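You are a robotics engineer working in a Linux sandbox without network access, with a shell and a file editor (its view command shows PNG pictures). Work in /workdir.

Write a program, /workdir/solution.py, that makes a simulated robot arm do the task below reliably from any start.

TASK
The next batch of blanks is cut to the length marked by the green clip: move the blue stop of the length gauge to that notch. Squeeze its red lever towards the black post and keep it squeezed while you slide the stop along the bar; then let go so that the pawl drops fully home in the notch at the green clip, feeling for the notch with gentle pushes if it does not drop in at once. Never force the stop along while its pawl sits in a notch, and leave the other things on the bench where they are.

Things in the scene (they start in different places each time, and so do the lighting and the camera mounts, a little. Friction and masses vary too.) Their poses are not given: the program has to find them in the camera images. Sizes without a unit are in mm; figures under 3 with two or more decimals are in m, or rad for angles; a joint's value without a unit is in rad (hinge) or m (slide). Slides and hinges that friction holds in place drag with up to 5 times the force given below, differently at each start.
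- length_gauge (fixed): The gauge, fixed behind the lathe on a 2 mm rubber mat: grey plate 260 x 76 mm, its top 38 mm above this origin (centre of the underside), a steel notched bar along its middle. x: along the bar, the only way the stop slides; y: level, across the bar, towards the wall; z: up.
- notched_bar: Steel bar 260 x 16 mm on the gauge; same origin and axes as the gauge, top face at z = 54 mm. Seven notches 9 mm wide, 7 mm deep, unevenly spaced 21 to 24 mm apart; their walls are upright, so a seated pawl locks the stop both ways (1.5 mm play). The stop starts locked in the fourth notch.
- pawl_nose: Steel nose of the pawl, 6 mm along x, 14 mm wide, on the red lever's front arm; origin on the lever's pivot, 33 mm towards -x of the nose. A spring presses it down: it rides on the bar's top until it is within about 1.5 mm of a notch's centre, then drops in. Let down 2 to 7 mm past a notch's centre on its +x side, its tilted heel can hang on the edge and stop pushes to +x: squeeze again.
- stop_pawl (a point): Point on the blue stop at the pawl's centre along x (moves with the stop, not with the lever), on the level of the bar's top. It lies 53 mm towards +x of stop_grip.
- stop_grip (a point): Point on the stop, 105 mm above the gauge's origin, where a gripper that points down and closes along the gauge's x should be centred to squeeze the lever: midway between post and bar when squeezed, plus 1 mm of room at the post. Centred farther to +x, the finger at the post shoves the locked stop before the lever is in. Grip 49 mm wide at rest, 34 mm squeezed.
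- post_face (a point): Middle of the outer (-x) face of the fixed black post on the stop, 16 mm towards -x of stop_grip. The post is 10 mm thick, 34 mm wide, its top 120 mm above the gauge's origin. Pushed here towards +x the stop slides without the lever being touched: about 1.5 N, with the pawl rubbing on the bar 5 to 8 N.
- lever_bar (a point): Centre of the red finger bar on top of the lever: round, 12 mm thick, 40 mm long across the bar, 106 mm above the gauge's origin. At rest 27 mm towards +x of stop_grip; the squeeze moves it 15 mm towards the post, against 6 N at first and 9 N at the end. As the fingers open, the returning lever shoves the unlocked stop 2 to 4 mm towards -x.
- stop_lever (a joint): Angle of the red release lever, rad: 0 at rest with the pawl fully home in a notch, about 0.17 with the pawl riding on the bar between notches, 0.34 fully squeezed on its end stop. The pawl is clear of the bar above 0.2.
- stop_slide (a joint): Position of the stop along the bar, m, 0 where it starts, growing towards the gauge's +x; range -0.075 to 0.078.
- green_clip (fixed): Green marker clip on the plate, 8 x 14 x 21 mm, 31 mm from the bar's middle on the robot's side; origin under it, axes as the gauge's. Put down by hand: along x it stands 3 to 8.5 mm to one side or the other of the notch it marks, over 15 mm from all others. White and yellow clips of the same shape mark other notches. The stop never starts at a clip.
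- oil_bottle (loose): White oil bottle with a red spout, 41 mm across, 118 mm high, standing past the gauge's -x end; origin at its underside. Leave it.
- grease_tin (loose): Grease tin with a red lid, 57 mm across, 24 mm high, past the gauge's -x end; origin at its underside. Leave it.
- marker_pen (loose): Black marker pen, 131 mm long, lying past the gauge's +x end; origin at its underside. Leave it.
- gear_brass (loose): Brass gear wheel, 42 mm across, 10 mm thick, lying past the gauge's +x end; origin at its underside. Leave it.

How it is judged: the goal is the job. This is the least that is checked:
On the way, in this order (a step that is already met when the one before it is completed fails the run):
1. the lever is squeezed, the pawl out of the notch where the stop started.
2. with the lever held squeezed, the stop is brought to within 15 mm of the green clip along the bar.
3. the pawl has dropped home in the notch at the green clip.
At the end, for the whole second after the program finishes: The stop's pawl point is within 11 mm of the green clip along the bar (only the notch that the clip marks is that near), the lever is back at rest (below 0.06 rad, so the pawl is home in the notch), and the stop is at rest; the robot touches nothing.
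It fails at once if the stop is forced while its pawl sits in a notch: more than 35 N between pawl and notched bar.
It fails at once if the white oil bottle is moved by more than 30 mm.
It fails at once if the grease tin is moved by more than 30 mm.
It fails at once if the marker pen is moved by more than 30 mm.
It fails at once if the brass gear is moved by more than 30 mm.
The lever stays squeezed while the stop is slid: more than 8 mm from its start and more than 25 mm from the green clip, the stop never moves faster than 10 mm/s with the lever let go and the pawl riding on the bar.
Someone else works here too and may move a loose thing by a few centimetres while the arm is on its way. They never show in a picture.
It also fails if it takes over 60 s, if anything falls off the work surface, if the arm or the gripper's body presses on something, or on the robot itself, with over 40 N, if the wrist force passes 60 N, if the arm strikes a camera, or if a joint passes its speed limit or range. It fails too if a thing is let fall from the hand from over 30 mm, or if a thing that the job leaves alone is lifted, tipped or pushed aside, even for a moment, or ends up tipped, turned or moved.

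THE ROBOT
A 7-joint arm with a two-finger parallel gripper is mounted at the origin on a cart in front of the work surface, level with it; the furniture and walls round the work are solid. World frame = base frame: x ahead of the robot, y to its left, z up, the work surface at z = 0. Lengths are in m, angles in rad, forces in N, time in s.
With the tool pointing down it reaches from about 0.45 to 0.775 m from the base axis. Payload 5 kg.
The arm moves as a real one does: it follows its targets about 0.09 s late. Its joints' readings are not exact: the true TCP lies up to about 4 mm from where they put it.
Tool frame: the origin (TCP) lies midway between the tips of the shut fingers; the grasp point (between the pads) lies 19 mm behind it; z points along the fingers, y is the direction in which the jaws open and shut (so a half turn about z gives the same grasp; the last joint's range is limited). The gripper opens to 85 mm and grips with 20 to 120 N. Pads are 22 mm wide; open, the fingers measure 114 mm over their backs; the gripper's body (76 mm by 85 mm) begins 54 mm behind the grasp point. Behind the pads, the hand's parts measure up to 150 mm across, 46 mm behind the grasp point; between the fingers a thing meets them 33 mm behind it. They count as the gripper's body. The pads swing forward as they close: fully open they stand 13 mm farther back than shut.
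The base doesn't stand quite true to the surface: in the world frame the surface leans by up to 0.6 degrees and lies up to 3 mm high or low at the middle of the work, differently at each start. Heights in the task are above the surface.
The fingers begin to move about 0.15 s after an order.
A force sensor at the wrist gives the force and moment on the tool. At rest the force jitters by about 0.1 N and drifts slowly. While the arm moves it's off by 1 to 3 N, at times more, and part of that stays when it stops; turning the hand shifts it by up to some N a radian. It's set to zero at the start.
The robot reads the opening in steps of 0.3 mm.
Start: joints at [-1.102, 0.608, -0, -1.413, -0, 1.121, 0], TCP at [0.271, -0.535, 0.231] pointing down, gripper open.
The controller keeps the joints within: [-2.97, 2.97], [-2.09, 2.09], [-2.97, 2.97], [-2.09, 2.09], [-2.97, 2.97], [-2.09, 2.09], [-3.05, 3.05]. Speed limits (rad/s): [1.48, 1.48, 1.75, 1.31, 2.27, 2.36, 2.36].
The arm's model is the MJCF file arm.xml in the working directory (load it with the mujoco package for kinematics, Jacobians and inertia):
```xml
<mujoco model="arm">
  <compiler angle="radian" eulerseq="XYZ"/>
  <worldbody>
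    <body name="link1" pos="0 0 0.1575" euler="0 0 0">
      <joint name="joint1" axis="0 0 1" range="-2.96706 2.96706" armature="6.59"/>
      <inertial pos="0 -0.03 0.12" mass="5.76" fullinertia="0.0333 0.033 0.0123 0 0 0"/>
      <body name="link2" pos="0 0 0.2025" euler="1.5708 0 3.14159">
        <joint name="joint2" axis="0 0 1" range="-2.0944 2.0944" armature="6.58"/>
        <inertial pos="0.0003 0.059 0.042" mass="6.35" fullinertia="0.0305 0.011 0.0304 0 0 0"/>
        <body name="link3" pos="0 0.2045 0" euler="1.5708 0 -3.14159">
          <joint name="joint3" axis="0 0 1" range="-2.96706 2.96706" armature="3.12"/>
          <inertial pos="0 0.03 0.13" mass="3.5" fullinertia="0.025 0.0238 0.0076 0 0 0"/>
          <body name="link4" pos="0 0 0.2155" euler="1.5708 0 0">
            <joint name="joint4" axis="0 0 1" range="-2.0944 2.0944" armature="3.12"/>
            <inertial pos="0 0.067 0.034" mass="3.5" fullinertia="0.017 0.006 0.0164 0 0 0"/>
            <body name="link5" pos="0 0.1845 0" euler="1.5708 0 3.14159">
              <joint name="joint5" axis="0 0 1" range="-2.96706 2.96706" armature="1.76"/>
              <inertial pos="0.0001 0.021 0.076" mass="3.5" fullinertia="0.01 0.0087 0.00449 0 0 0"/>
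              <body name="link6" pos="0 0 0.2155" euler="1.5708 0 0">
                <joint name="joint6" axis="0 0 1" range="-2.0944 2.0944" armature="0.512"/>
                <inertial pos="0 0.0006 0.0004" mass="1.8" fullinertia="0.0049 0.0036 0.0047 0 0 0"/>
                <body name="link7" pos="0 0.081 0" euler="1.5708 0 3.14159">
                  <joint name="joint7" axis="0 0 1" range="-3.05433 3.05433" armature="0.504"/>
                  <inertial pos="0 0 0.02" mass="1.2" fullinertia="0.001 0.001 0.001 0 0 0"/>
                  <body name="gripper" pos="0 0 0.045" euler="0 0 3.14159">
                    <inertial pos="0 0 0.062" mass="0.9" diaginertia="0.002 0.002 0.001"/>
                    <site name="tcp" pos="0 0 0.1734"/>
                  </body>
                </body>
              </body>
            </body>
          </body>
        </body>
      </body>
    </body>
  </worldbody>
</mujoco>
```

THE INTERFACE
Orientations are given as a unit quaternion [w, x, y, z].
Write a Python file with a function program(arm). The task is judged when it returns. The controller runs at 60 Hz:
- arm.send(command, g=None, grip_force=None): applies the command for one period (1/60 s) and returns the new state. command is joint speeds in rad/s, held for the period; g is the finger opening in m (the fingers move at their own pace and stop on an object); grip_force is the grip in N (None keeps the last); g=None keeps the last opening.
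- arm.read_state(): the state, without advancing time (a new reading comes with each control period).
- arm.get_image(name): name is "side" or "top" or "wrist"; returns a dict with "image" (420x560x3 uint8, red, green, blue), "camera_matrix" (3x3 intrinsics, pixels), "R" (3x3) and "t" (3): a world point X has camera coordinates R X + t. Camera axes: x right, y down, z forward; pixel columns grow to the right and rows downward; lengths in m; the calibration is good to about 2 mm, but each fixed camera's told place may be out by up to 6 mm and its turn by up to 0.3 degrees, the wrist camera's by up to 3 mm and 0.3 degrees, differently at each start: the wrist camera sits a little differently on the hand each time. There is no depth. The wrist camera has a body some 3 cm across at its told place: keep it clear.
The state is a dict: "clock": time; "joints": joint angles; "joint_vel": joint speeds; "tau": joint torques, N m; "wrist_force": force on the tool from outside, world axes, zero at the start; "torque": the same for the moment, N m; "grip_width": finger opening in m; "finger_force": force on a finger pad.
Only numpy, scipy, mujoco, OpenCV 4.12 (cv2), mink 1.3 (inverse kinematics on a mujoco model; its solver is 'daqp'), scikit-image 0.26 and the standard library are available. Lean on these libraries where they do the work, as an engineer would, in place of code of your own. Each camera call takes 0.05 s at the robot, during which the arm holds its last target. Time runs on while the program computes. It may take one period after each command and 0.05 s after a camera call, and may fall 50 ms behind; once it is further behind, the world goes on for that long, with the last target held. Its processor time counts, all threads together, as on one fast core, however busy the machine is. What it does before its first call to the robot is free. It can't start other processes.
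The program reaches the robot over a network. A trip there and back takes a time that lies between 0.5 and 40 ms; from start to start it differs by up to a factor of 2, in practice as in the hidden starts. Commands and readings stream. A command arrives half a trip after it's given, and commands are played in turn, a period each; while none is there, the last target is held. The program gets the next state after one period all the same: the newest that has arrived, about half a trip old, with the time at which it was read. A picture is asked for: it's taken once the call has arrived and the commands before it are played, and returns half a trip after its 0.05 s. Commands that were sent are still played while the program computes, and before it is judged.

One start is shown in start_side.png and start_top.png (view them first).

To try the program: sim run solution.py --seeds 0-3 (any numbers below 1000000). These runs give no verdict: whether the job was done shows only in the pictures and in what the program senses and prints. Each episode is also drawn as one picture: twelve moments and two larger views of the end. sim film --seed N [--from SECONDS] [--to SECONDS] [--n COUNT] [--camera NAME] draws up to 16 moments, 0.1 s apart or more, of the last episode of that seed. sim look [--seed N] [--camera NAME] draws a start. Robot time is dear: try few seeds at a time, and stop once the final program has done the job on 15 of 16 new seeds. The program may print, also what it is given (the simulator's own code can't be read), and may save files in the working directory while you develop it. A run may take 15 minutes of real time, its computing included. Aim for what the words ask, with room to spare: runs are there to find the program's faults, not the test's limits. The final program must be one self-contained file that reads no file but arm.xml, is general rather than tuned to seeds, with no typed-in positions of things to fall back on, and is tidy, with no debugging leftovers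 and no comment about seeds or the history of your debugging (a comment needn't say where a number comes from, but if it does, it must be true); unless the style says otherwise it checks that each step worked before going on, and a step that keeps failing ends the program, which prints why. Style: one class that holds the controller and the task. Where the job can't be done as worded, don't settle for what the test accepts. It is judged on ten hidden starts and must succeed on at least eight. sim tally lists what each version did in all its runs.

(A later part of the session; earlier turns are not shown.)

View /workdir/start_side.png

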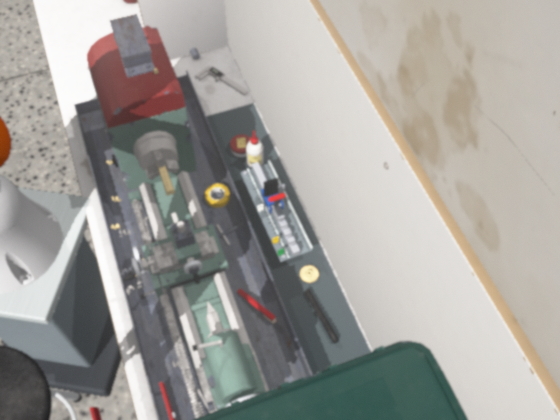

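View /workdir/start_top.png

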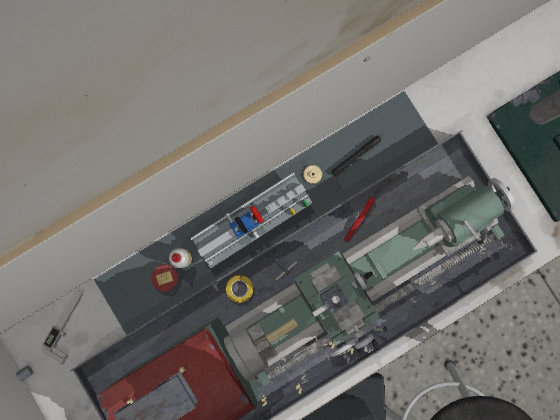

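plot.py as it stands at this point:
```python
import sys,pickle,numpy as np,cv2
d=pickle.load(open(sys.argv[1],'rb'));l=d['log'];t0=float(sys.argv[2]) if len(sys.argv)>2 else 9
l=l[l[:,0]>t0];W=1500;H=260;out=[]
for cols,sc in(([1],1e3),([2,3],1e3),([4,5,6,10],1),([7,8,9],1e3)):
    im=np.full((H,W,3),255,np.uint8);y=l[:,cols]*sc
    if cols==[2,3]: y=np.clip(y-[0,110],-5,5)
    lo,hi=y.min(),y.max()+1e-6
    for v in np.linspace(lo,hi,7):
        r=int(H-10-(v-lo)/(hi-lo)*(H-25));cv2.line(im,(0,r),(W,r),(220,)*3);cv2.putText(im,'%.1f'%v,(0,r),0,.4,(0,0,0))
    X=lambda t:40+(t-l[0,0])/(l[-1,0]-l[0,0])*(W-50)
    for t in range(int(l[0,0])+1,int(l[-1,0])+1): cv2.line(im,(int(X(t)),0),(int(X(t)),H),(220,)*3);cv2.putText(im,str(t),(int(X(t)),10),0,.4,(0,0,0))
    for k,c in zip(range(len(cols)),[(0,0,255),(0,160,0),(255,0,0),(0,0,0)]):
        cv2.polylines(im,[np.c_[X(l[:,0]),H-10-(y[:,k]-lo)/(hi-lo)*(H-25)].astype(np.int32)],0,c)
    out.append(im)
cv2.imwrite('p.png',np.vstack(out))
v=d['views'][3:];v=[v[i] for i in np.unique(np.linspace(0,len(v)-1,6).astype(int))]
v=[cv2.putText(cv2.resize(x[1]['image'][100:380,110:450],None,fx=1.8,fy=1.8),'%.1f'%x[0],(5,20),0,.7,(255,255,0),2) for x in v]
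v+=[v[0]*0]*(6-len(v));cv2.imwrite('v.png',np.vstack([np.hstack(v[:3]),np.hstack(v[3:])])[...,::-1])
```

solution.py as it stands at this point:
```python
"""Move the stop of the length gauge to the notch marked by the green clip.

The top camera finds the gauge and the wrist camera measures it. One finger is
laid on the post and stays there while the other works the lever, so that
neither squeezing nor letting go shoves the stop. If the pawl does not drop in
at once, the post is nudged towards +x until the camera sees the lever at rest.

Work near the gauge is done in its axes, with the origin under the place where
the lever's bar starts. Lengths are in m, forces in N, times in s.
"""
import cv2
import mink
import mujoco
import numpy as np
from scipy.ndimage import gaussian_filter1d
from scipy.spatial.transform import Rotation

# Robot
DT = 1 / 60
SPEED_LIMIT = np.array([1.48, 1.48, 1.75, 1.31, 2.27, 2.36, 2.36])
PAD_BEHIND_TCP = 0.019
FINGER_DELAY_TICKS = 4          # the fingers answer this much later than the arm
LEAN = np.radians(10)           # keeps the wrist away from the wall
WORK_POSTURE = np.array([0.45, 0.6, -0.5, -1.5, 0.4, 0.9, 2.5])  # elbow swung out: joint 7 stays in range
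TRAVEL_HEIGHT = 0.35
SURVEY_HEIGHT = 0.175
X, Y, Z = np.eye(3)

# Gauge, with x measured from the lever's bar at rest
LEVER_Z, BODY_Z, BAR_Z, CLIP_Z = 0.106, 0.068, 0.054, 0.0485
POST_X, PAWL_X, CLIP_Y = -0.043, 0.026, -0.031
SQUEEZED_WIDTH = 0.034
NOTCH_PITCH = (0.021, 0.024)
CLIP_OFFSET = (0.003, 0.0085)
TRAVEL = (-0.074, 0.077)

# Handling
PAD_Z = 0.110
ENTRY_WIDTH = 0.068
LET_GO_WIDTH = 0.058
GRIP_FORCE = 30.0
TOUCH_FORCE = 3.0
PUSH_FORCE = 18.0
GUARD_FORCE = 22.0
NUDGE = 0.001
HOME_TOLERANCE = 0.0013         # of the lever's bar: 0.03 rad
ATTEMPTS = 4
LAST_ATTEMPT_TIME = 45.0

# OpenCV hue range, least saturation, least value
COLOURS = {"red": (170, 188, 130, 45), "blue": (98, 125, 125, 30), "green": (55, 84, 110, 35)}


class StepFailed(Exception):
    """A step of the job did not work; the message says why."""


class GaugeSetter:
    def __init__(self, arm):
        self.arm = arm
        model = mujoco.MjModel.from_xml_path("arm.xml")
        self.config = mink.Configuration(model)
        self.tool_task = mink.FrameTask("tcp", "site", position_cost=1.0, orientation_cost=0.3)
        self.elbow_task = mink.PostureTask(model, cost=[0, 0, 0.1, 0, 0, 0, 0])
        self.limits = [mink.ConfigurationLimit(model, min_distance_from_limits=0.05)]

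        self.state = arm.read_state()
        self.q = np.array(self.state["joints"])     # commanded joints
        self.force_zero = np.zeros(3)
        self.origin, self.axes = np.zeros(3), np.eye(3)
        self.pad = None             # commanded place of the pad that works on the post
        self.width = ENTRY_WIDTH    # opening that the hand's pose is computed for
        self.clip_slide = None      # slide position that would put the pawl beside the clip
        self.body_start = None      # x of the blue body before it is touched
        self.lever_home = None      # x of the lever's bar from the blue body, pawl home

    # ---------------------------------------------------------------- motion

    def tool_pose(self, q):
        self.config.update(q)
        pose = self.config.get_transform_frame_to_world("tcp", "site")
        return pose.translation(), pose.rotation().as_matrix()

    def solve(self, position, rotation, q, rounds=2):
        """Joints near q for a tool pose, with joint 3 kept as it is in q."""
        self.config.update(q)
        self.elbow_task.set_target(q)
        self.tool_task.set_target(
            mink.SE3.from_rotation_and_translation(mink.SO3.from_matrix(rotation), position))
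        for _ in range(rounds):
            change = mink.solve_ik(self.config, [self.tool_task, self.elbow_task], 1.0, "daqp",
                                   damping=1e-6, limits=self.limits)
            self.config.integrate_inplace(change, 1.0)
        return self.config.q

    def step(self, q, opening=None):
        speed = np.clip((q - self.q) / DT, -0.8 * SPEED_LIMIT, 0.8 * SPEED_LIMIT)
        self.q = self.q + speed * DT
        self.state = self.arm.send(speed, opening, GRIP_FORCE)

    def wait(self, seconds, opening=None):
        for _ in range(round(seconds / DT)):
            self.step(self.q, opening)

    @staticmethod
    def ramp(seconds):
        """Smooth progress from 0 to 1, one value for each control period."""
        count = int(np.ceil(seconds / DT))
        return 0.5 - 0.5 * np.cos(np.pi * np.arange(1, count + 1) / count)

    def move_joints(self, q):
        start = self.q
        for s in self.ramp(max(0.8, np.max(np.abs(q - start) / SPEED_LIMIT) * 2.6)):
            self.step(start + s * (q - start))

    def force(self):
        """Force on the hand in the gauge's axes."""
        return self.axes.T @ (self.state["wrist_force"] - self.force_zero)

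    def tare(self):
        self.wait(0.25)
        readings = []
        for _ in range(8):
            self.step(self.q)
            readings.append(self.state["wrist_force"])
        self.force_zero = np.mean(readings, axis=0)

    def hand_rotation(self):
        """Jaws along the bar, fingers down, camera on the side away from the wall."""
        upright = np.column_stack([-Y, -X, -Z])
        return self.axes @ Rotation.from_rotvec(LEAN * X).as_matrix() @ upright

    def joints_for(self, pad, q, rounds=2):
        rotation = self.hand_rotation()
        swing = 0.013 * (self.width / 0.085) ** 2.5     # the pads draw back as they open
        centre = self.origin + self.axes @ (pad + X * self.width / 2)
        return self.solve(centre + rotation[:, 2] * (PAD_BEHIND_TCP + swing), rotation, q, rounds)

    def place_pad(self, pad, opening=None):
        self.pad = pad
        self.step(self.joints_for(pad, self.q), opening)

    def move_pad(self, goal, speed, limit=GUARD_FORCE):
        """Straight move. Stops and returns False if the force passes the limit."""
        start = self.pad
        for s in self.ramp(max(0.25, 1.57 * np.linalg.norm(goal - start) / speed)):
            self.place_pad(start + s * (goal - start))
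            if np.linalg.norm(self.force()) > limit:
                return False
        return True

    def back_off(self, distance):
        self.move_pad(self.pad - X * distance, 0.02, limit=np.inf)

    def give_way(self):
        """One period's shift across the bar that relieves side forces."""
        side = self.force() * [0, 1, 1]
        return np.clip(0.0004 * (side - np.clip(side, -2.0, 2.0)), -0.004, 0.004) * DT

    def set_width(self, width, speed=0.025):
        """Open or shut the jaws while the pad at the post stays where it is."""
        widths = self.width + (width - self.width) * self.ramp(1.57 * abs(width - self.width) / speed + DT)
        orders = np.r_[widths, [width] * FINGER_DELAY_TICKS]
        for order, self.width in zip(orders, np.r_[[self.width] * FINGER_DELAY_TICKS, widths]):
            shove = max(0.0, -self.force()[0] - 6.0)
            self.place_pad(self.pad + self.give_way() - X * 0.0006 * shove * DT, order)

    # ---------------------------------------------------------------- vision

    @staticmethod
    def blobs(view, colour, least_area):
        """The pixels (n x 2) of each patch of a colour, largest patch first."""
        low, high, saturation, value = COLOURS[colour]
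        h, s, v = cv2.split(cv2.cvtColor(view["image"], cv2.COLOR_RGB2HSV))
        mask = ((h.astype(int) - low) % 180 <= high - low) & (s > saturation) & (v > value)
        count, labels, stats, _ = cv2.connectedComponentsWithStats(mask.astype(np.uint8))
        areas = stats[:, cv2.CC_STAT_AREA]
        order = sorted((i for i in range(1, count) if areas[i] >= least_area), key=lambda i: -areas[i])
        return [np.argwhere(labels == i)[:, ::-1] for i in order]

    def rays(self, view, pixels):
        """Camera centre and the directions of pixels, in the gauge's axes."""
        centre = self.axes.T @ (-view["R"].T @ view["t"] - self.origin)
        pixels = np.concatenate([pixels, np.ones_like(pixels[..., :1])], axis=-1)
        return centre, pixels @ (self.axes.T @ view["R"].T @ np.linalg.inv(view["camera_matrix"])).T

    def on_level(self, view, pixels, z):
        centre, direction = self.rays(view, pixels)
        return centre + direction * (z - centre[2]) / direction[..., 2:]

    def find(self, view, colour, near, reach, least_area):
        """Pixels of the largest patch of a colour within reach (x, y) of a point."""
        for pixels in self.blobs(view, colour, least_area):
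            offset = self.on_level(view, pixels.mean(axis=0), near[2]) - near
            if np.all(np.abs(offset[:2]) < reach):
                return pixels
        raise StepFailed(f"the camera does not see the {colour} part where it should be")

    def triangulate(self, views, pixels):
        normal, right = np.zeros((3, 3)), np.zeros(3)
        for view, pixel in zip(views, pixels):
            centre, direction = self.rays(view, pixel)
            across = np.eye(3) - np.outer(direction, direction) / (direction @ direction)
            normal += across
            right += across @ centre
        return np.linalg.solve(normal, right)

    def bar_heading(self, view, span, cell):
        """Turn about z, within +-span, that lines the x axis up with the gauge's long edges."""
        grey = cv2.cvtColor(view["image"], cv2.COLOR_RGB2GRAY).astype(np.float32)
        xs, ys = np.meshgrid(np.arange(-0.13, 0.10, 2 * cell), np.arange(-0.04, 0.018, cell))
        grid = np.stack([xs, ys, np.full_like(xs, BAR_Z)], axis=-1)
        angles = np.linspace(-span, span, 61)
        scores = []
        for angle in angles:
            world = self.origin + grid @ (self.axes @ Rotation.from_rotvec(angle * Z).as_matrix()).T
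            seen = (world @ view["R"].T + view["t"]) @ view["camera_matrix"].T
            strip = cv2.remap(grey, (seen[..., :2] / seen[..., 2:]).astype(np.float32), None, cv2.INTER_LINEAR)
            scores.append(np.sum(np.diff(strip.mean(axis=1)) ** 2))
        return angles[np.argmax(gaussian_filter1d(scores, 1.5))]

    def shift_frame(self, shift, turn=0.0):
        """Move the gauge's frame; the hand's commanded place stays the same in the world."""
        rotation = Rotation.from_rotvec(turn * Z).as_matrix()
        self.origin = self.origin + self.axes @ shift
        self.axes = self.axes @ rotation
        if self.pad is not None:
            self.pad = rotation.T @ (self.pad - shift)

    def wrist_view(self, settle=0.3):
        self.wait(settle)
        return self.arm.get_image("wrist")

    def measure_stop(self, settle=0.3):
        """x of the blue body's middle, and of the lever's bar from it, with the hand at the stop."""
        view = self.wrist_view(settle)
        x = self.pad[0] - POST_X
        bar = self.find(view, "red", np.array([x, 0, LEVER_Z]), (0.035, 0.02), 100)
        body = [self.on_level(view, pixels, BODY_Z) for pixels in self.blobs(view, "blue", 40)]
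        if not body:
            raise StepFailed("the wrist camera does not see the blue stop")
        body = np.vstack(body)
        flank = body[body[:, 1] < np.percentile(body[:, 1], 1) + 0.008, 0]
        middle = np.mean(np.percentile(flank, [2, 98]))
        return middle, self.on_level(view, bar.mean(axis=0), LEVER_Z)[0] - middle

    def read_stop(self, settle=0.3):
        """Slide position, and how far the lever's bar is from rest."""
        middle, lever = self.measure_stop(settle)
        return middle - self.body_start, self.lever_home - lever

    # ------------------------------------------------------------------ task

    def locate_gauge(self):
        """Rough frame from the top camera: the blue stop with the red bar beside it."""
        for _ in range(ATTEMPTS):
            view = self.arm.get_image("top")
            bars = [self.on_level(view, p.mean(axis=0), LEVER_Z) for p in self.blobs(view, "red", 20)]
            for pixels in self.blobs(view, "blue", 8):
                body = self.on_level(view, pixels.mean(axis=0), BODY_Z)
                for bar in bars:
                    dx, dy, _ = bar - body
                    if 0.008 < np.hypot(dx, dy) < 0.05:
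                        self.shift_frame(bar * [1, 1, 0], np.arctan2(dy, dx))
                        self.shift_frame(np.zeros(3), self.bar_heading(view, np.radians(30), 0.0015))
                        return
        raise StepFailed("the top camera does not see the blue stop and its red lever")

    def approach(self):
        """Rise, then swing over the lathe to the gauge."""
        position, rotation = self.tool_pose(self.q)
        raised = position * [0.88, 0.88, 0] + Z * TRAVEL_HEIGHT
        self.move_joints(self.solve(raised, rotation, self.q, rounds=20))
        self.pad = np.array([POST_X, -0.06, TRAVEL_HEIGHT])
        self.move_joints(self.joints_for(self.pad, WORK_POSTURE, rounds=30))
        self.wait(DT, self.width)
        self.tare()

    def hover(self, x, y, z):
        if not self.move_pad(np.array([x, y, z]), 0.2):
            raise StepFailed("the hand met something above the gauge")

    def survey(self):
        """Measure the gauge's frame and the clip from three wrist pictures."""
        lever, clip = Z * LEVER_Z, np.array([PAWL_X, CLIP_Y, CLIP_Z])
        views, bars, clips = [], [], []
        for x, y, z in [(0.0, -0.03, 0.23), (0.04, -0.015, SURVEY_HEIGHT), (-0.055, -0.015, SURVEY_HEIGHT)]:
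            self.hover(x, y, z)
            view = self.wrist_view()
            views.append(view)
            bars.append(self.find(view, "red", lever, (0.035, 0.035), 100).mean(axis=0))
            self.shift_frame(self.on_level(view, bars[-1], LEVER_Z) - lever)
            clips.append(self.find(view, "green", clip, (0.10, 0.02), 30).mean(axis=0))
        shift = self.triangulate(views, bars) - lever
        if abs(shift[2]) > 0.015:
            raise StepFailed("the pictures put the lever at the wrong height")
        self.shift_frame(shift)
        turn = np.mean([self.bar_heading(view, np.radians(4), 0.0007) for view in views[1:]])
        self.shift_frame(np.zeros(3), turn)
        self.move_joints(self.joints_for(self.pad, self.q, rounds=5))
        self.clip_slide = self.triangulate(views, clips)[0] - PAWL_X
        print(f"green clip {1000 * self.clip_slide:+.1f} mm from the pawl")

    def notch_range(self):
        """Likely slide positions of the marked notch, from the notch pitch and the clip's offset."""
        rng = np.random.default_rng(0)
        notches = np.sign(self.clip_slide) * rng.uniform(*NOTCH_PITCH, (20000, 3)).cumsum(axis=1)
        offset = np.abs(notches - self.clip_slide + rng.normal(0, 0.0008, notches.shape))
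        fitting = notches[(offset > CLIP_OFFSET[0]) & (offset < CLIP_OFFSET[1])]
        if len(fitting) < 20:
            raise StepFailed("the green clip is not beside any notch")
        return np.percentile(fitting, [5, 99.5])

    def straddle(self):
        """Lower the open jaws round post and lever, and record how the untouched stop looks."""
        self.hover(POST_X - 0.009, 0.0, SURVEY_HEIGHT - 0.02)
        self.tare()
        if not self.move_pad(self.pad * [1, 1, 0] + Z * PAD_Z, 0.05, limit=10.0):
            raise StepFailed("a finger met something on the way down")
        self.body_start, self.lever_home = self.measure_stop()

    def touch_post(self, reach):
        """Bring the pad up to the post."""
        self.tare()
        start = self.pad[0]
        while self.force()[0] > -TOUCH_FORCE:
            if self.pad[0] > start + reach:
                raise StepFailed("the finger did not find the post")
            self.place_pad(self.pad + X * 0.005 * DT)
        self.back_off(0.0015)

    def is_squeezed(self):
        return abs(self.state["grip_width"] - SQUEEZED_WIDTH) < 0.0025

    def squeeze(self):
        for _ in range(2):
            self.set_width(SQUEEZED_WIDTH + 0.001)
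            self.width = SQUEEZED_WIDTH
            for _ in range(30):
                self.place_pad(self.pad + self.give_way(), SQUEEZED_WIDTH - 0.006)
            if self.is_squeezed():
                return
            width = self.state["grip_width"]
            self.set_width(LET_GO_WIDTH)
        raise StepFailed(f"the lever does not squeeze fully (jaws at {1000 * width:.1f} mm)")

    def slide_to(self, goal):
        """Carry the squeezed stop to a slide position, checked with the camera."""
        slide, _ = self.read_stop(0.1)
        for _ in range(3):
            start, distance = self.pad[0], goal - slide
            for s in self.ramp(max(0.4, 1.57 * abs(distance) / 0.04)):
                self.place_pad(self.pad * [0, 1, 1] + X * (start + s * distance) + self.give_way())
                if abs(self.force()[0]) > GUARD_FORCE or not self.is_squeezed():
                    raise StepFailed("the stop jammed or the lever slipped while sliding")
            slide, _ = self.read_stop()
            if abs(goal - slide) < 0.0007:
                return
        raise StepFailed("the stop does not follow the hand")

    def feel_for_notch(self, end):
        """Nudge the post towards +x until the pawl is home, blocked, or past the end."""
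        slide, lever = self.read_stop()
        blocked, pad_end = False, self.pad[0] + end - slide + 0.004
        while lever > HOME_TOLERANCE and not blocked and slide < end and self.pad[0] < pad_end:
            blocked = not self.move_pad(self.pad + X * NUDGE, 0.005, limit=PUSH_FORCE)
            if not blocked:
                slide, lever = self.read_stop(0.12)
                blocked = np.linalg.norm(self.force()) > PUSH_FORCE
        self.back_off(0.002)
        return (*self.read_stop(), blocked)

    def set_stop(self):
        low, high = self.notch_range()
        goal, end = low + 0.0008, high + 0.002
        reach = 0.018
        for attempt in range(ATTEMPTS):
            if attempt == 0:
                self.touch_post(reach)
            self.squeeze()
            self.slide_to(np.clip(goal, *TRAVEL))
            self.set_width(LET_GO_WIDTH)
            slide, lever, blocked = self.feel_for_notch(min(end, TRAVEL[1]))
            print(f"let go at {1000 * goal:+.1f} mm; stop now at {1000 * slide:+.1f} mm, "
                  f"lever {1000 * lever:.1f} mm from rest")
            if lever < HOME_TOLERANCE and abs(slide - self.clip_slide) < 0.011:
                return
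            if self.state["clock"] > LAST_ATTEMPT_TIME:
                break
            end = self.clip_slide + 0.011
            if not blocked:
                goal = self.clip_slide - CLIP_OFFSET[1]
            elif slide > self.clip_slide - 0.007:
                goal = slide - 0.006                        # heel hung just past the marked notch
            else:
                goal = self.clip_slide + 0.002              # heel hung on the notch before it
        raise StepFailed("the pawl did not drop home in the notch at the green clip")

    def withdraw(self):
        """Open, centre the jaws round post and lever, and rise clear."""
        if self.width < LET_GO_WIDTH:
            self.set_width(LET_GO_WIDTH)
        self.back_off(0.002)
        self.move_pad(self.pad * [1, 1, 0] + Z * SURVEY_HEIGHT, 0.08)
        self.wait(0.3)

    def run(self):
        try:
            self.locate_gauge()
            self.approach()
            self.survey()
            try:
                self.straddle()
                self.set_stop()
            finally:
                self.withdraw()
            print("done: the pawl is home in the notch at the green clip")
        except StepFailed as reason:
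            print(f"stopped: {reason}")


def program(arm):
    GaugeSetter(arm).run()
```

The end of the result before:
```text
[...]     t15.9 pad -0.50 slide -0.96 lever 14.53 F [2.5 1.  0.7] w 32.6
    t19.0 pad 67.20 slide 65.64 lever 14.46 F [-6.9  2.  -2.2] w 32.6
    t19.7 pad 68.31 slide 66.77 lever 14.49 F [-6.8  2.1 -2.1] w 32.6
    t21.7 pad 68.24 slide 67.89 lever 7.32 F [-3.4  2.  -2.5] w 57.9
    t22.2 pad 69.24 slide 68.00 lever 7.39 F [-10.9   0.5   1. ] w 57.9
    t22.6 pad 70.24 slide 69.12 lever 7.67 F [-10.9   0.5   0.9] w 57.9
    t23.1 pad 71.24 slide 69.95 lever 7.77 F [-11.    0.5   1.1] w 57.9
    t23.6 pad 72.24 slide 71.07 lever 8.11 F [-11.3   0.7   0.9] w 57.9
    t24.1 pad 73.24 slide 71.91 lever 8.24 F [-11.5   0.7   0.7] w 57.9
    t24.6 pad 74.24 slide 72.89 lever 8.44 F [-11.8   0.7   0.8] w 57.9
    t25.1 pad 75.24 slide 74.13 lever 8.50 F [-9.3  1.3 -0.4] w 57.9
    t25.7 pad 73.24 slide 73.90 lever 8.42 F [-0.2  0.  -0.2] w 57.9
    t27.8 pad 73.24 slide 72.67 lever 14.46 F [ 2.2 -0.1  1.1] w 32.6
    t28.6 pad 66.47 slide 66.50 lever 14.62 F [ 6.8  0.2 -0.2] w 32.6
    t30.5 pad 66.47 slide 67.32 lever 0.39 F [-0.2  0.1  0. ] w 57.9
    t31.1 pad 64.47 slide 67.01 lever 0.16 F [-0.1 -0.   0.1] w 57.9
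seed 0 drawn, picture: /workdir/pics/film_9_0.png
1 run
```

```bash
cd /workdir; python plot.py data/r_951_743.pkl 9
```

View /workdir/p.png

View /workdir/v.png

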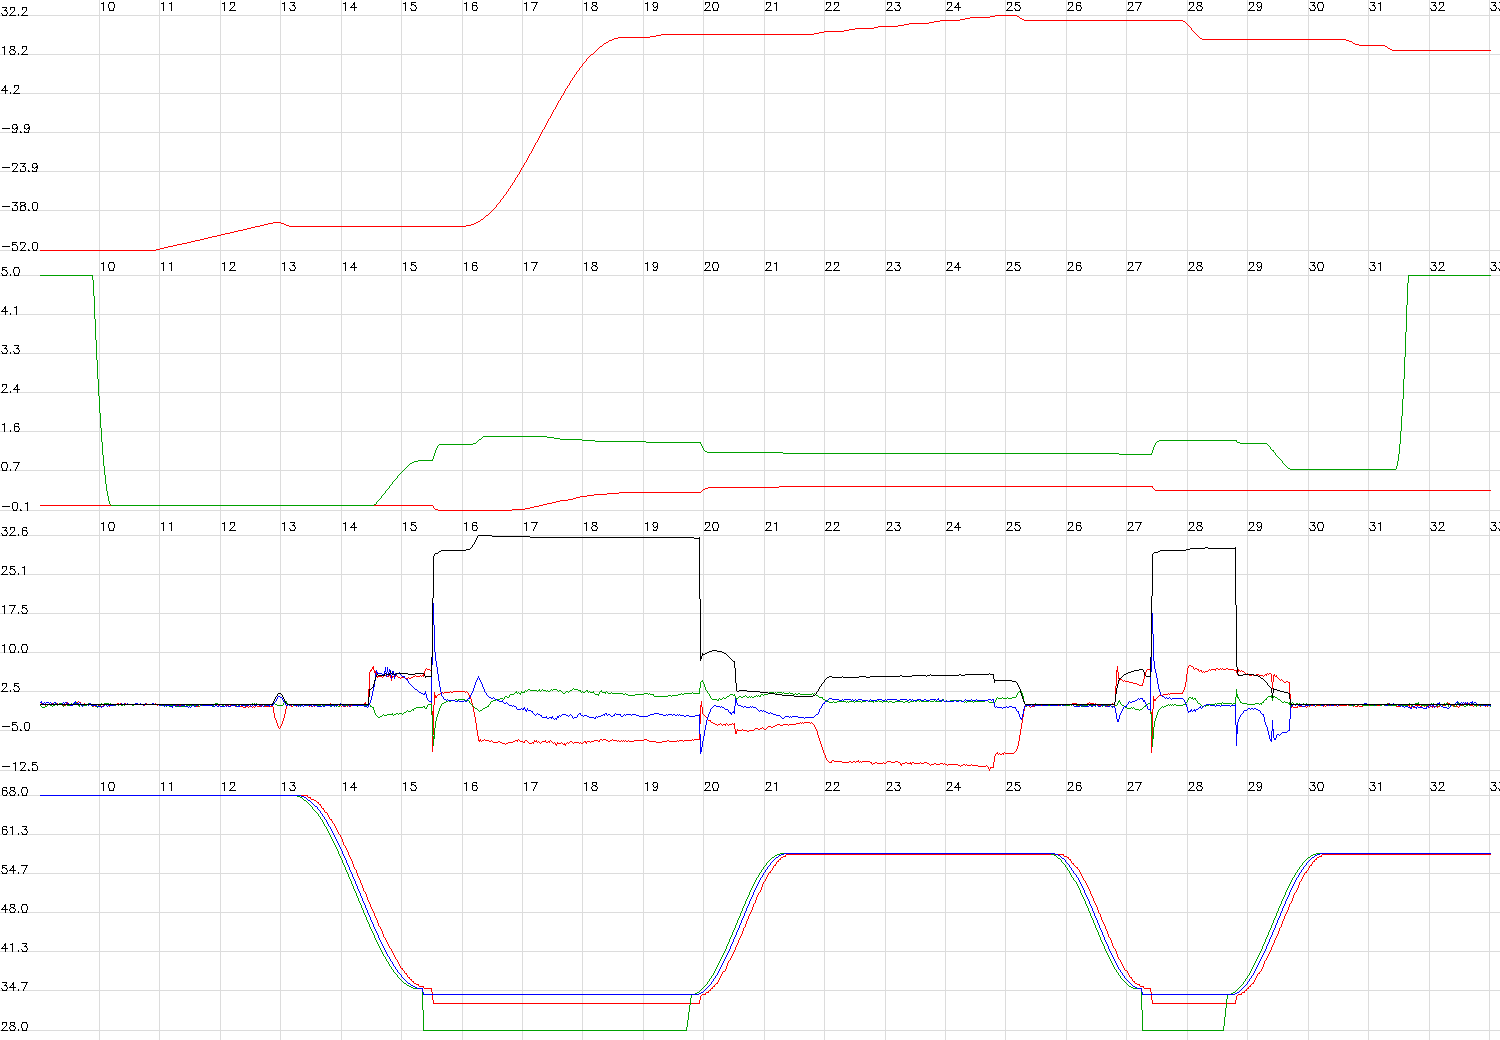

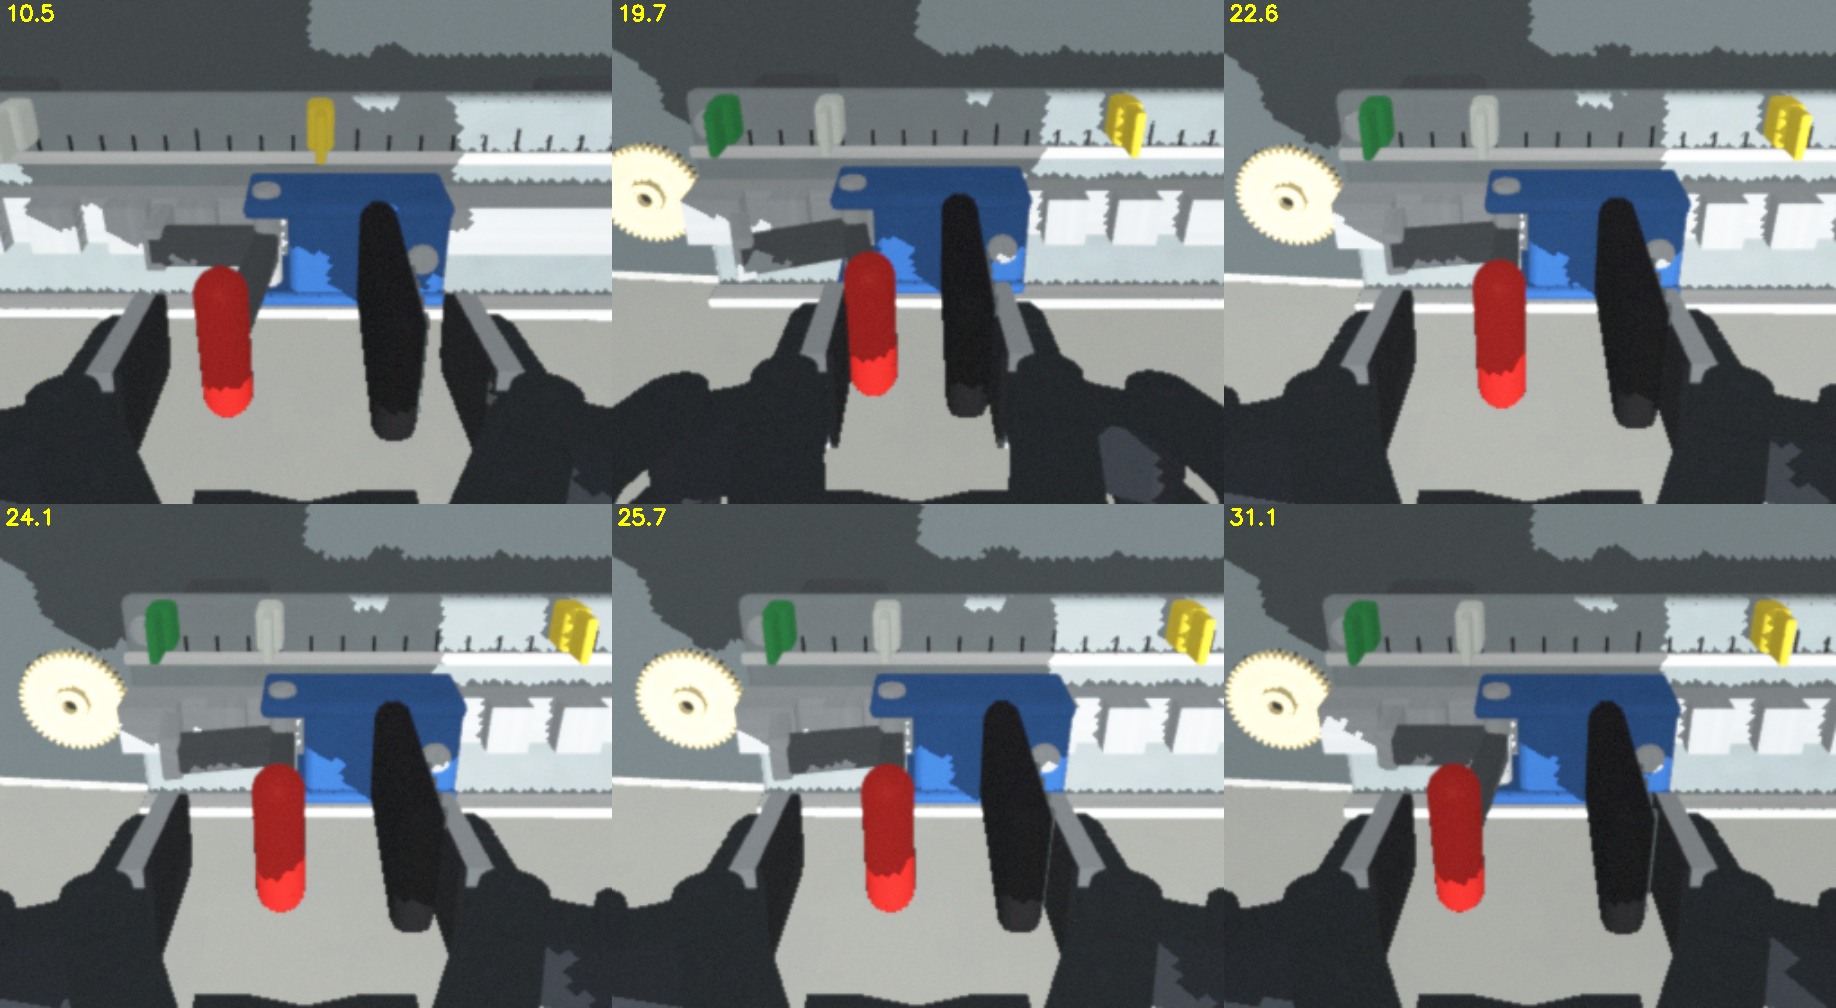

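```bash
cd /workdir; cat > cal.py <<'E'
import pickle,sys,numpy as np
from solution import *
np.set_printoptions(precision=2,suppress=True,linewidth=200)
class A:
    def read_state(s): return dict(joints=np.zeros(7))
g=GaugeSetter(A())
d=pickle.load(open(sys.argv[1],'rb'));V=d['views'];g.origin,g.axes=V[-1][3:5]
for z in(.045,.05,.055,.06,.068):
    r=[];L=[]
    for t,v,pad,_,_ in V:
        px=np.vstack([p for p in g.blobs(v,'blue',40)]);b=g.on_level(v,px,z)
        y0=np.percentile(b[:,1],1)
        ends=[]
        for row in np.unique(px[(b[:,1]>y0+.001)&(b[:,1]<y0+.007),1]):
            x=b[px[:,1]==row,0];ends.append((x.min(),x.max()))
        e=np.array(ends);r.append(e.mean());L.append(np.diff(e).mean())
    print(z,1e3*y0,1e3*(np.array(r)-r[3]),1e3*r[3]);
print(1e3*np.array(L))
E
python cal.py data/r_951_743.pkl
```

```text
0.045 -14.050618027118947 [-1.99 -4.01 -0.77  0.   -1.1  65.48 66.64 67.43 67.46 68.47 69.42 70.42 71.34 72.31 73.62 73.48 72.58 66.77 66.88 66.96] -31.009036580667523
0.05 -16.248555869176972 [-1.17 -2.42 -0.99  0.   -1.32 65.27 66.43 67.55 67.59 68.61 69.56 70.56 71.48 72.45 73.76 73.58 72.36 66.63 66.98 66.99] -30.648571651176265
0.055 -18.446493711235004 [-0.32 -0.37 -1.17  0.   -1.51 65.09 66.25 67.71 67.76 68.78 69.73 70.73 71.65 72.62 73.92 73.71 72.17 66.42 67.11 67.06] -30.31822231324147
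0.06 -20.64443155329304 [ 0.5   1.64 -1.39  0.   -1.61 65.01 66.16 67.77 67.85 68.86 69.81 70.81 71.74 72.71 74.   73.74 72.07 66.23 67.17 67.03] -29.956806292913626
0.068 -24.161132100585885 [ 1.86  4.92 -1.61  0.   -1.93 64.71 65.86 68.01 68.12 69.13 70.08 71.08 72.01 72.98 74.27 73.95 71.75 65.88 67.37 67.14] -29.423238668692054
[54.65 55.77 51.44 52.26 49.85 49.74 49.65 51.79 52.17 52.13 52.08 52.13 52.13 52.13 52.12 52.08 49.74 50.34 51.82 51.86]
```

```bash
cd /workdir; cat > cal2.py <<'E'
exec(open('cal.py').read().split('for z in')[0])
l=d['log'];out=[]
for i in (3,4,6,7,14,17,19):
    t,v,pad,_,_=V[i]
    q=l[np.argmin(abs(l[:,0]-t)),-7:];p,R=g.tool_pose(q);c=-v['R'].T@v['t']
    print(t,1e3*R.T@(c-p),1e3*g.axes.T@(c-g.origin))
    xs,ys=np.meshgrid(np.arange(-.08,.05,.0002)+pad[0]+.043,np.arange(-.045,-.01,.0002))
    w=g.origin+np.stack([xs,ys,xs*0+.055],-1)@g.axes.T;s=(w@v['R'].T+v['t'])@v['camera_matrix'].T
    out.append(cv2.remap(v['image'],(s[...,:2]/s[...,2:]).astype(np.float32),None,cv2.INTER_LINEAR))
cv2.imwrite('t.png',np.vstack(out)[...,::-1])
E
python cal2.py data/r_951_743.pkl
```

View /workdir/t.png

```text
10.5 [  70.04    0.85 -143.72] [-18.87 -89.34 213.32]
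15.95 [  70.01    0.89 -143.71] [-27.2  -90.45 220.77]
19.7167 [  70.05    0.87 -143.69] [ 40.91 -89.97 220.59]
21.675 [  70.02    0.88 -143.7 ] [ 53.08 -89.25 216.74]
25.0583 [  70.02    0.88 -143.72] [ 59.64 -89.17 216.71]
28.5917 [  70.04    0.87 -143.69] [ 40.07 -90.15 220.86]
31.1417 [  70.01    0.91 -143.69] [ 49.59 -89.44 216.49]
```

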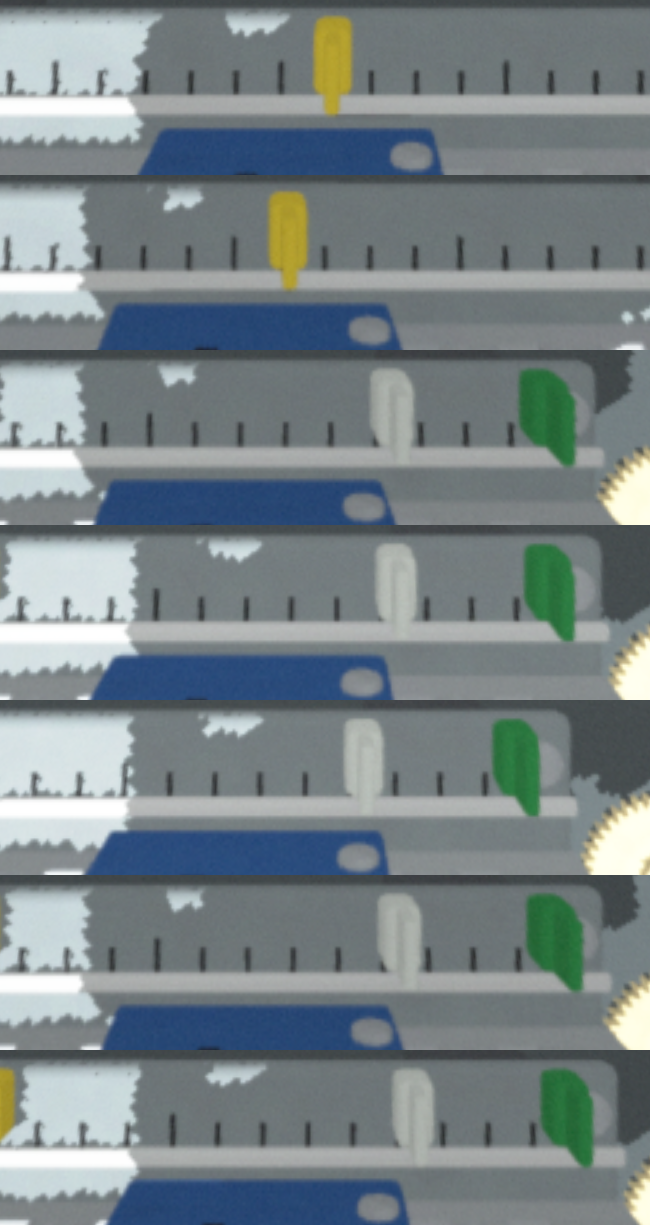

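```bash
cd /workdir; cat > cal.py <<'E'
import pickle,sys,numpy as np
from solution import *
np.set_printoptions(precision=2,suppress=True,linewidth=200)
class A:
    def read_state(s): return dict(joints=np.zeros(7))
g=GaugeSetter(A())
d=pickle.load(open(sys.argv[1],'rb'));V=d['views'];g.origin,g.axes=V[-1][3:5]
for z in(.045,.05,.055,.06):
    r=[];L=[]
    for t,v,pad,_,_ in V:
        px=np.vstack([p for p in g.blobs(v,'blue',40)])
        m=cv2.fillConvexPoly(np.zeros((420,560),np.uint8),cv2.convexHull(px.astype(np.int32)),1)
        b=g.on_level(v,np.argwhere(m)[:,::-1],z)
        y0=np.percentile(b[:,1],1)
        f=b[(b[:,1]>y0+.001)&(b[:,1]<y0+.008),0]
        r.append(f.mean());L.append(f.std()*12**.5)
    print(z,1e3*y0,1e3*(np.array(r)-r[3]),1e3*r[3]);
print(1e3*np.array(L))
E
python cal.py data/r_951_743.pkl
```

```text
0.045 -14.048757452907193 [-2.18 -4.16  0.6   0.    0.41 67.03 68.15 67.39 67.44 68.45 69.43 70.4  71.35 72.29 73.6  73.46 74.09 67.86 66.9  66.92] -31.072215884098366
0.05 -16.24674954110112 [-1.33 -2.12  0.38  0.    0.18 66.8  67.93 67.49 67.53 68.54 69.54 70.49 71.47 72.42 73.71 73.52 73.85 67.61 66.97 66.95] -30.735725766955763
0.055 -18.444741629295024 [-0.51 -0.11  0.13  0.   -0.12 66.52 67.65 67.61 67.67 68.68 69.68 70.63 71.61 72.56 73.85 73.62 73.57 67.34 67.06 66.99] -30.372592658099855
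0.06 -20.642733717488948 [ 0.36  1.95 -0.08  0.   -0.34 66.31 67.44 67.15 67.85 68.86 69.86 70.82 71.79 72.74 74.03 73.77 73.35 67.11 67.21 67.07] -30.052073832937975
[58.25 61.75 56.91 56.39 56.16 56.01 55.97 55.75 56.2  56.15 56.2  56.15 56.24 56.19 56.19 56.19 56.06 55.93 55.89 55.89]
```

```bash
cd /workdir; python - <<'E'
s=open('solution.py').read()
def rep(a,b):
    global s
    assert s.count(a)==1,a
    s=s.replace(a,b)
def between(a,b,new):
    global s
    i=s.index(a);j=s.index(b,i);s=s[:i]+new+s[j:]
rep("LEVER_Z, BODY_Z, BAR_Z, CLIP_Z = 0.106, 0.068, 0.054, 0.0485","LEVER_Z, BODY_Z, BAR_Z, CLIP_Z = 0.106, 0.055, 0.054, 0.0485")
rep("GRIP_FORCE = 30.0","GRIP_FORCE = 25.0")
rep("PUSH_FORCE = 18.0","PUSH_FORCE = 16.0")
rep("LET_GO_WIDTH = 0.058\n","LET_GO_WIDTH = 0.058\nGRIP_WIDTH = 0.031\n")
rep("        self.width = ENTRY_WIDTH    # opening that the hand's pose is computed for\n","        self.width = ENTRY_WIDTH    # commanded opening\n")
rep("""        swing = 0.013 * (self.width / 0.085) ** 2.5     # the pads draw back as they open
        centre = self.origin + self.axes @ (pad + X * self.width / 2)
""","""        width = max(self.width, SQUEEZED_WIDTH)
        swing = 0.013 * (width / 0.085) ** 2.5      # the pads draw back as they open
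        centre = self.origin + self.axes @ (pad + X * width / 2)
""")
between("        body = [self.on_level(view, pixels, BODY_Z)","        return middle,","""        patches = self.blobs(view, "blue", 40)
        if not patches:
            raise StepFailed("the wrist camera does not see the blue stop")
        outline = cv2.convexHull(np.vstack(patches).astype(np.int32))
        mask = cv2.fillConvexPoly(np.zeros(view["image"].shape[:2], np.uint8), outline, 1)
        body = self.on_level(view, np.argwhere(mask)[:, ::-1], BODY_Z)
        inward = body[:, 1] - np.percentile(body[:, 1], 1)
        middle = body[(inward > 0.001) & (inward < 0.008), 0].mean()    # the near flank is never hidden
""")
between("    def touch_post(","    def feel_for_notch",'''    def touch_post(self):
        """Bring the pad up to the post and take the load off again."""
        self.tare()
        while self.force()[0] > -TOUCH_FORCE:
            if self.pad[0] > POST_X + 0.009:
                raise StepFailed("the finger did not find the post")
            self.place_pad(self.pad + X * 0.005 * DT)
        self.back_off(0.0015)

    def is_squeezed(self):
        return abs(self.state["grip_width"] - SQUEEZED_WIDTH) < 0.0025

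    def squeeze(self):
        for _ in range(2):
            self.set_width(GRIP_WIDTH)
            for _ in range(15):
                self.place_pad(self.pad + self.give_way())
            if self.is_squeezed() and self.read_stop(0.1)[1] > LEVER_CLEAR:
                return
            self.set_width(LET_GO_WIDTH)
        raise StepFailed("the lever does not squeeze fully")

    def slide_to(self, goal):
        """Carry the squeezed stop to a slide position, checked with the camera."""
        slide, _ = self.read_stop(0.0)
        for _ in range(3):
            start, distance = self.pad[0], goal - slide
            for s in self.ramp(max(0.4, 1.57 * abs(distance) / 0.04)):
                self.place_pad(self.pad * [0, 1, 1] + X * (start + s * distance) + self.give_way())
                if abs(self.force()[0]) > GUARD_FORCE or not self.is_squeezed():
                    raise StepFailed("the stop jammed or the lever slipped while sliding")
            slide, _ = self.read_stop()
            if abs(goal - slide) < 0.0005:
                break
        if abs(goal - slide) > 0.003:
            raise StepFailed("the stop does not follow the hand")

''')
rep("ATTEMPTS = 4\n","LEVER_CLEAR = 0.012             # of the lever's bar: pawl well clear of the notched bar\nATTEMPTS = 4\n")
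rep("""        goal, end = low + 0.0008, high + 0.002
        reach = 0.018
        for attempt in range(ATTEMPTS):
            if attempt == 0:
                self.touch_post(reach)
""","""        goal, end = low, high + 0.002
        for _ in range(ATTEMPTS):
""")
rep("            if lever < HOME_TOLERANCE and abs(slide - self.clip_slide) < 0.011:\n","            if self.is_set(slide, lever):\n")
rep("    def set_stop(self):\n",'''    def is_set(self, slide, lever):
        return lever < HOME_TOLERANCE and abs(slide - self.clip_slide) < 0.011

    def set_stop(self):
        """Squeeze, slide and let go at the -x end of the notch's likely range; feel on from there."""
''')
rep("Z * SURVEY_HEIGHT, 0.08)\n        self.wait(0.3)\n","Z * (SURVEY_HEIGHT - 0.02), 0.08, limit=np.inf)\n")
rep("                self.set_stop()\n","                self.touch_post()\n                self.set_stop()\n")
rep("""            print("done""","""            if not self.is_set(*self.read_stop()):
                raise StepFailed("with the hand clear, the pawl is not home at the green clip")
            print("done""")
open('solution.py','w').write(s)
E
cat >> dbg.txt <<'E'
def _tri(s,views,pixels):
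    r=GaugeSetter.triangulate(s,views,pixels);s.ev.append('tri %s'%(1e3*r).round(1));return r
Dbg.triangulate=_tri
E
cat solution.py dbg.txt > dev.py; sim run dev.py --seeds 1-4
```

```text
seed 1: ran (24.27 s)
  peaks (forces smoothed over 0.04 s; joint_speed as a share of its limit): {'wrist_N': 6.65, 'joint_speed': 0.6}
  printed:
    green clip -48.6 mm from the pawl
    let go at -45.9 mm; stop now at -44.6 mm, lever 0.0 mm from rest
    done: the pawl is home in the notch at the green clip
    data/r_1413_-485.pkl
    shift [607.2 152.3   0. ] turn -61.54
    shift [0. 0. 0.] turn 0.00
    shift [12.5  3.5 -0. ] turn 0.00
    shift [-1.7  0.8 -0. ] turn 0.00
    shift [ 2.8 -0.9 -0. ] turn 0.00
    tri [ -0.7  -2.5 110.8]
    shift [-0.7 -2.5  4.8] turn 0.00
    shift [0. 0. 0.] turn -0.33
    tri [-22.6 -30.9  47.2]
    t15.7 pad -3.42 slide -0.76 lever 15.24 F [-1.  -0.4  1. ] w 32.9
    t15.7 pad -3.42 slide -0.83 lever 15.17 F [-1.  -0.4  1. ] w 32.9
    t17.9 pad -48.50 slide -45.26 lever 15.28 F [ 4.  -2.   1.9] w 32.9
    t18.7 pad -49.15 slide -45.95 lever 15.24 F [ 4.1 -2.1  2. ] w 32.9
    t20.8 pad -49.15 slide -44.53 lever -0.02 F [-0.1 -0.1 -0.1] w 57.9
    t21.4 pad -51.15 slide -44.57 lever 0.03 F [ 0.2 -0.2 -0.2] w 57.9
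    t22.9 pad -53.15 slide -46.24 lever -1.49 F [-0.2 -0.1 -0.1] w 57.9
seed 2: ran (24.74 s)
  peaks (forces smoothed over 0.04 s; joint_speed as a share of its limit): {'wrist_N': 6.87, 'joint_speed': 0.6}
  printed:
    green clip +40.7 mm from the pawl
    let go at +43.7 mm; stop now at +44.3 mm, lever -0.1 mm from rest
    done: the pawl is home in the notch at the green clip
    data/r_1149_407.pkl
    shift [634.7 117.4   0. ] turn -69.62
    shift [0. 0. 0.] turn 3.00
    shift [ 0.6 -1.  -0. ] turn 0.00
    shift [-0.8  0.8 -0. ] turn 0.00
    shift [ 2.2 -1.1  0. ] turn 0.00
    tri [ -0.6  -1.7 109.7]
    shift [-0.6 -1.7  3.7] turn 0.00
    shift [0. 0. 0.] turn -0.40
    tri [ 66.7 -29.7  45.1]
    t16.2 pad -0.58 slide -0.65 lever 15.16 F [ 0.1 -0.3  1.4] w 32.9
    t16.2 pad -0.58 slide -0.63 lever 15.20 F [ 0.1 -0.3  1.4] w 32.9
    t18.4 pad 43.72 slide 42.97 lever 15.13 F [-5.2  2.6 -2. ] w 32.9
    t19.1 pad 44.42 slide 43.71 lever 15.18 F [-5.6  2.2 -1.6] w 32.9
    t21.3 pad 44.42 slide 44.42 lever -0.08 F [-0.2  0.1 -0. ] w 57.9
    t21.9 pad 42.42 slide 44.31 lever -0.09 F [-0.   0.1  0.1] w 57.9
    t23.3 pad 40.42 slide 43.84 lever -0.27 F [-0. -0.  0.] w 57.9
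seed 3: ran (24.67 s)
  peaks (forces smoothed over 0.04 s; joint_speed as a share of its limit): {'wrist_N': 6.64, 'joint_speed': 0.6}
  printed:
    green clip -47.6 mm from the pawl
    let go at -45.3 mm; stop now at -44.7 mm, lever -0.0 mm from rest
    done: the pawl is home in the notch at the green clip
    data/r_1644_-476.pkl
    shift [595.6 162.2   0. ] turn -66.46
    shift [0. 0. 0.] turn 2.00
    shift [-2.2  3.3 -0. ] turn 0.00
    shift [-0.8  0.5 -0. ] turn 0.00
    shift [ 1.6 -1.4 -0. ] turn 0.00
    tri [ -0.3  -0.8 108.6]
    shift [-0.3 -0.8  2.6] turn 0.00
    shift [0. 0. 0.] turn -0.87
    tri [-21.6 -29.7  46.3]
    t16.1 pad -1.33 slide -0.74 lever 15.23 F [-1.2  0.2  1.2] w 32.9
    t16.1 pad -1.33 slide -0.74 lever 15.23 F [-1.2  0.2  1.2] w 32.9
    t18.3 pad -45.92 slide -44.64 lever 15.33 F [ 5.2 -2.1  0.3] w 32.9
    t19.1 pad -46.62 slide -45.35 lever 15.31 F [ 5.3 -2.   0.3] w 32.9
    t21.2 pad -46.62 slide -44.58 lever -0.03 F [-0.1  0.2 -0.1] w 57.9
    t21.8 pad -48.62 slide -44.66 lever -0.03 F [ 0.1  0.1 -0. ] w 57.9
    t23.3 pad -50.62 slide -44.83 lever -0.11 F [ 0.1  0.3 -0.2] w 57.9
seed 4: ran (23.86 s)
  peaks (forces smoothed over 0.04 s; joint_speed as a share of its limit): {'wrist_N': 6.71, 'joint_speed': 0.6}
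  printed:
    green clip +41.0 mm from the pawl
    let go at +43.8 mm; stop now at +44.5 mm, lever 0.1 mm from rest
    done: the pawl is home in the notch at the green clip
    data/r_1112_410.pkl
    shift [621.8 115.8   0. ] turn -64.48
    shift [0. 0. 0.] turn 0.00
    shift [ 6.2  6.7 -0. ] turn 0.00
    shift [-1.5  0.3 -0. ] turn 0.00
    shift [ 2.9 -0.7 -0. ] turn 0.00
    tri [ -0.7  -2.5 111. ]
    shift [-0.7 -2.5  5. ] turn 0.00
    shift [0. 0. 0.] turn -0.53
    tri [ 67.  -30.4  46.2]
    t16.1 pad -1.25 slide -0.68 lever 15.17 F [-0.8 -0.5  1.4] w 33.2
    t16.1 pad -1.25 slide -0.70 lever 15.15 F [-0.8 -0.5  1.4] w 33.2
    t18.2 pad 43.30 slide 43.57 lever 15.16 F [-3.6  2.  -0.8] w 33.2
    t20.4 pad 43.30 slide 44.66 lever 0.08 F [-0.1  0.1 -0.3] w 57.9
    t21.0 pad 41.30 slide 44.53 lever 0.08 F [ 0.1 -0.2 -0.3] w 57.9
    t22.5 pad 39.30 slide 44.39 lever -0.01 F [-0.1  0.2 -0.3] w 57.9
seed 1 drawn, picture: /workdir/pics/film_13_1.png
seed 2 drawn, picture: /workdir/pics/film_13_2.png
seed 3 drawn, picture: /workdir/pics/film_13_3.png
seed 4 drawn, picture: /workdir/pics/film_13_4.png
4 run
```

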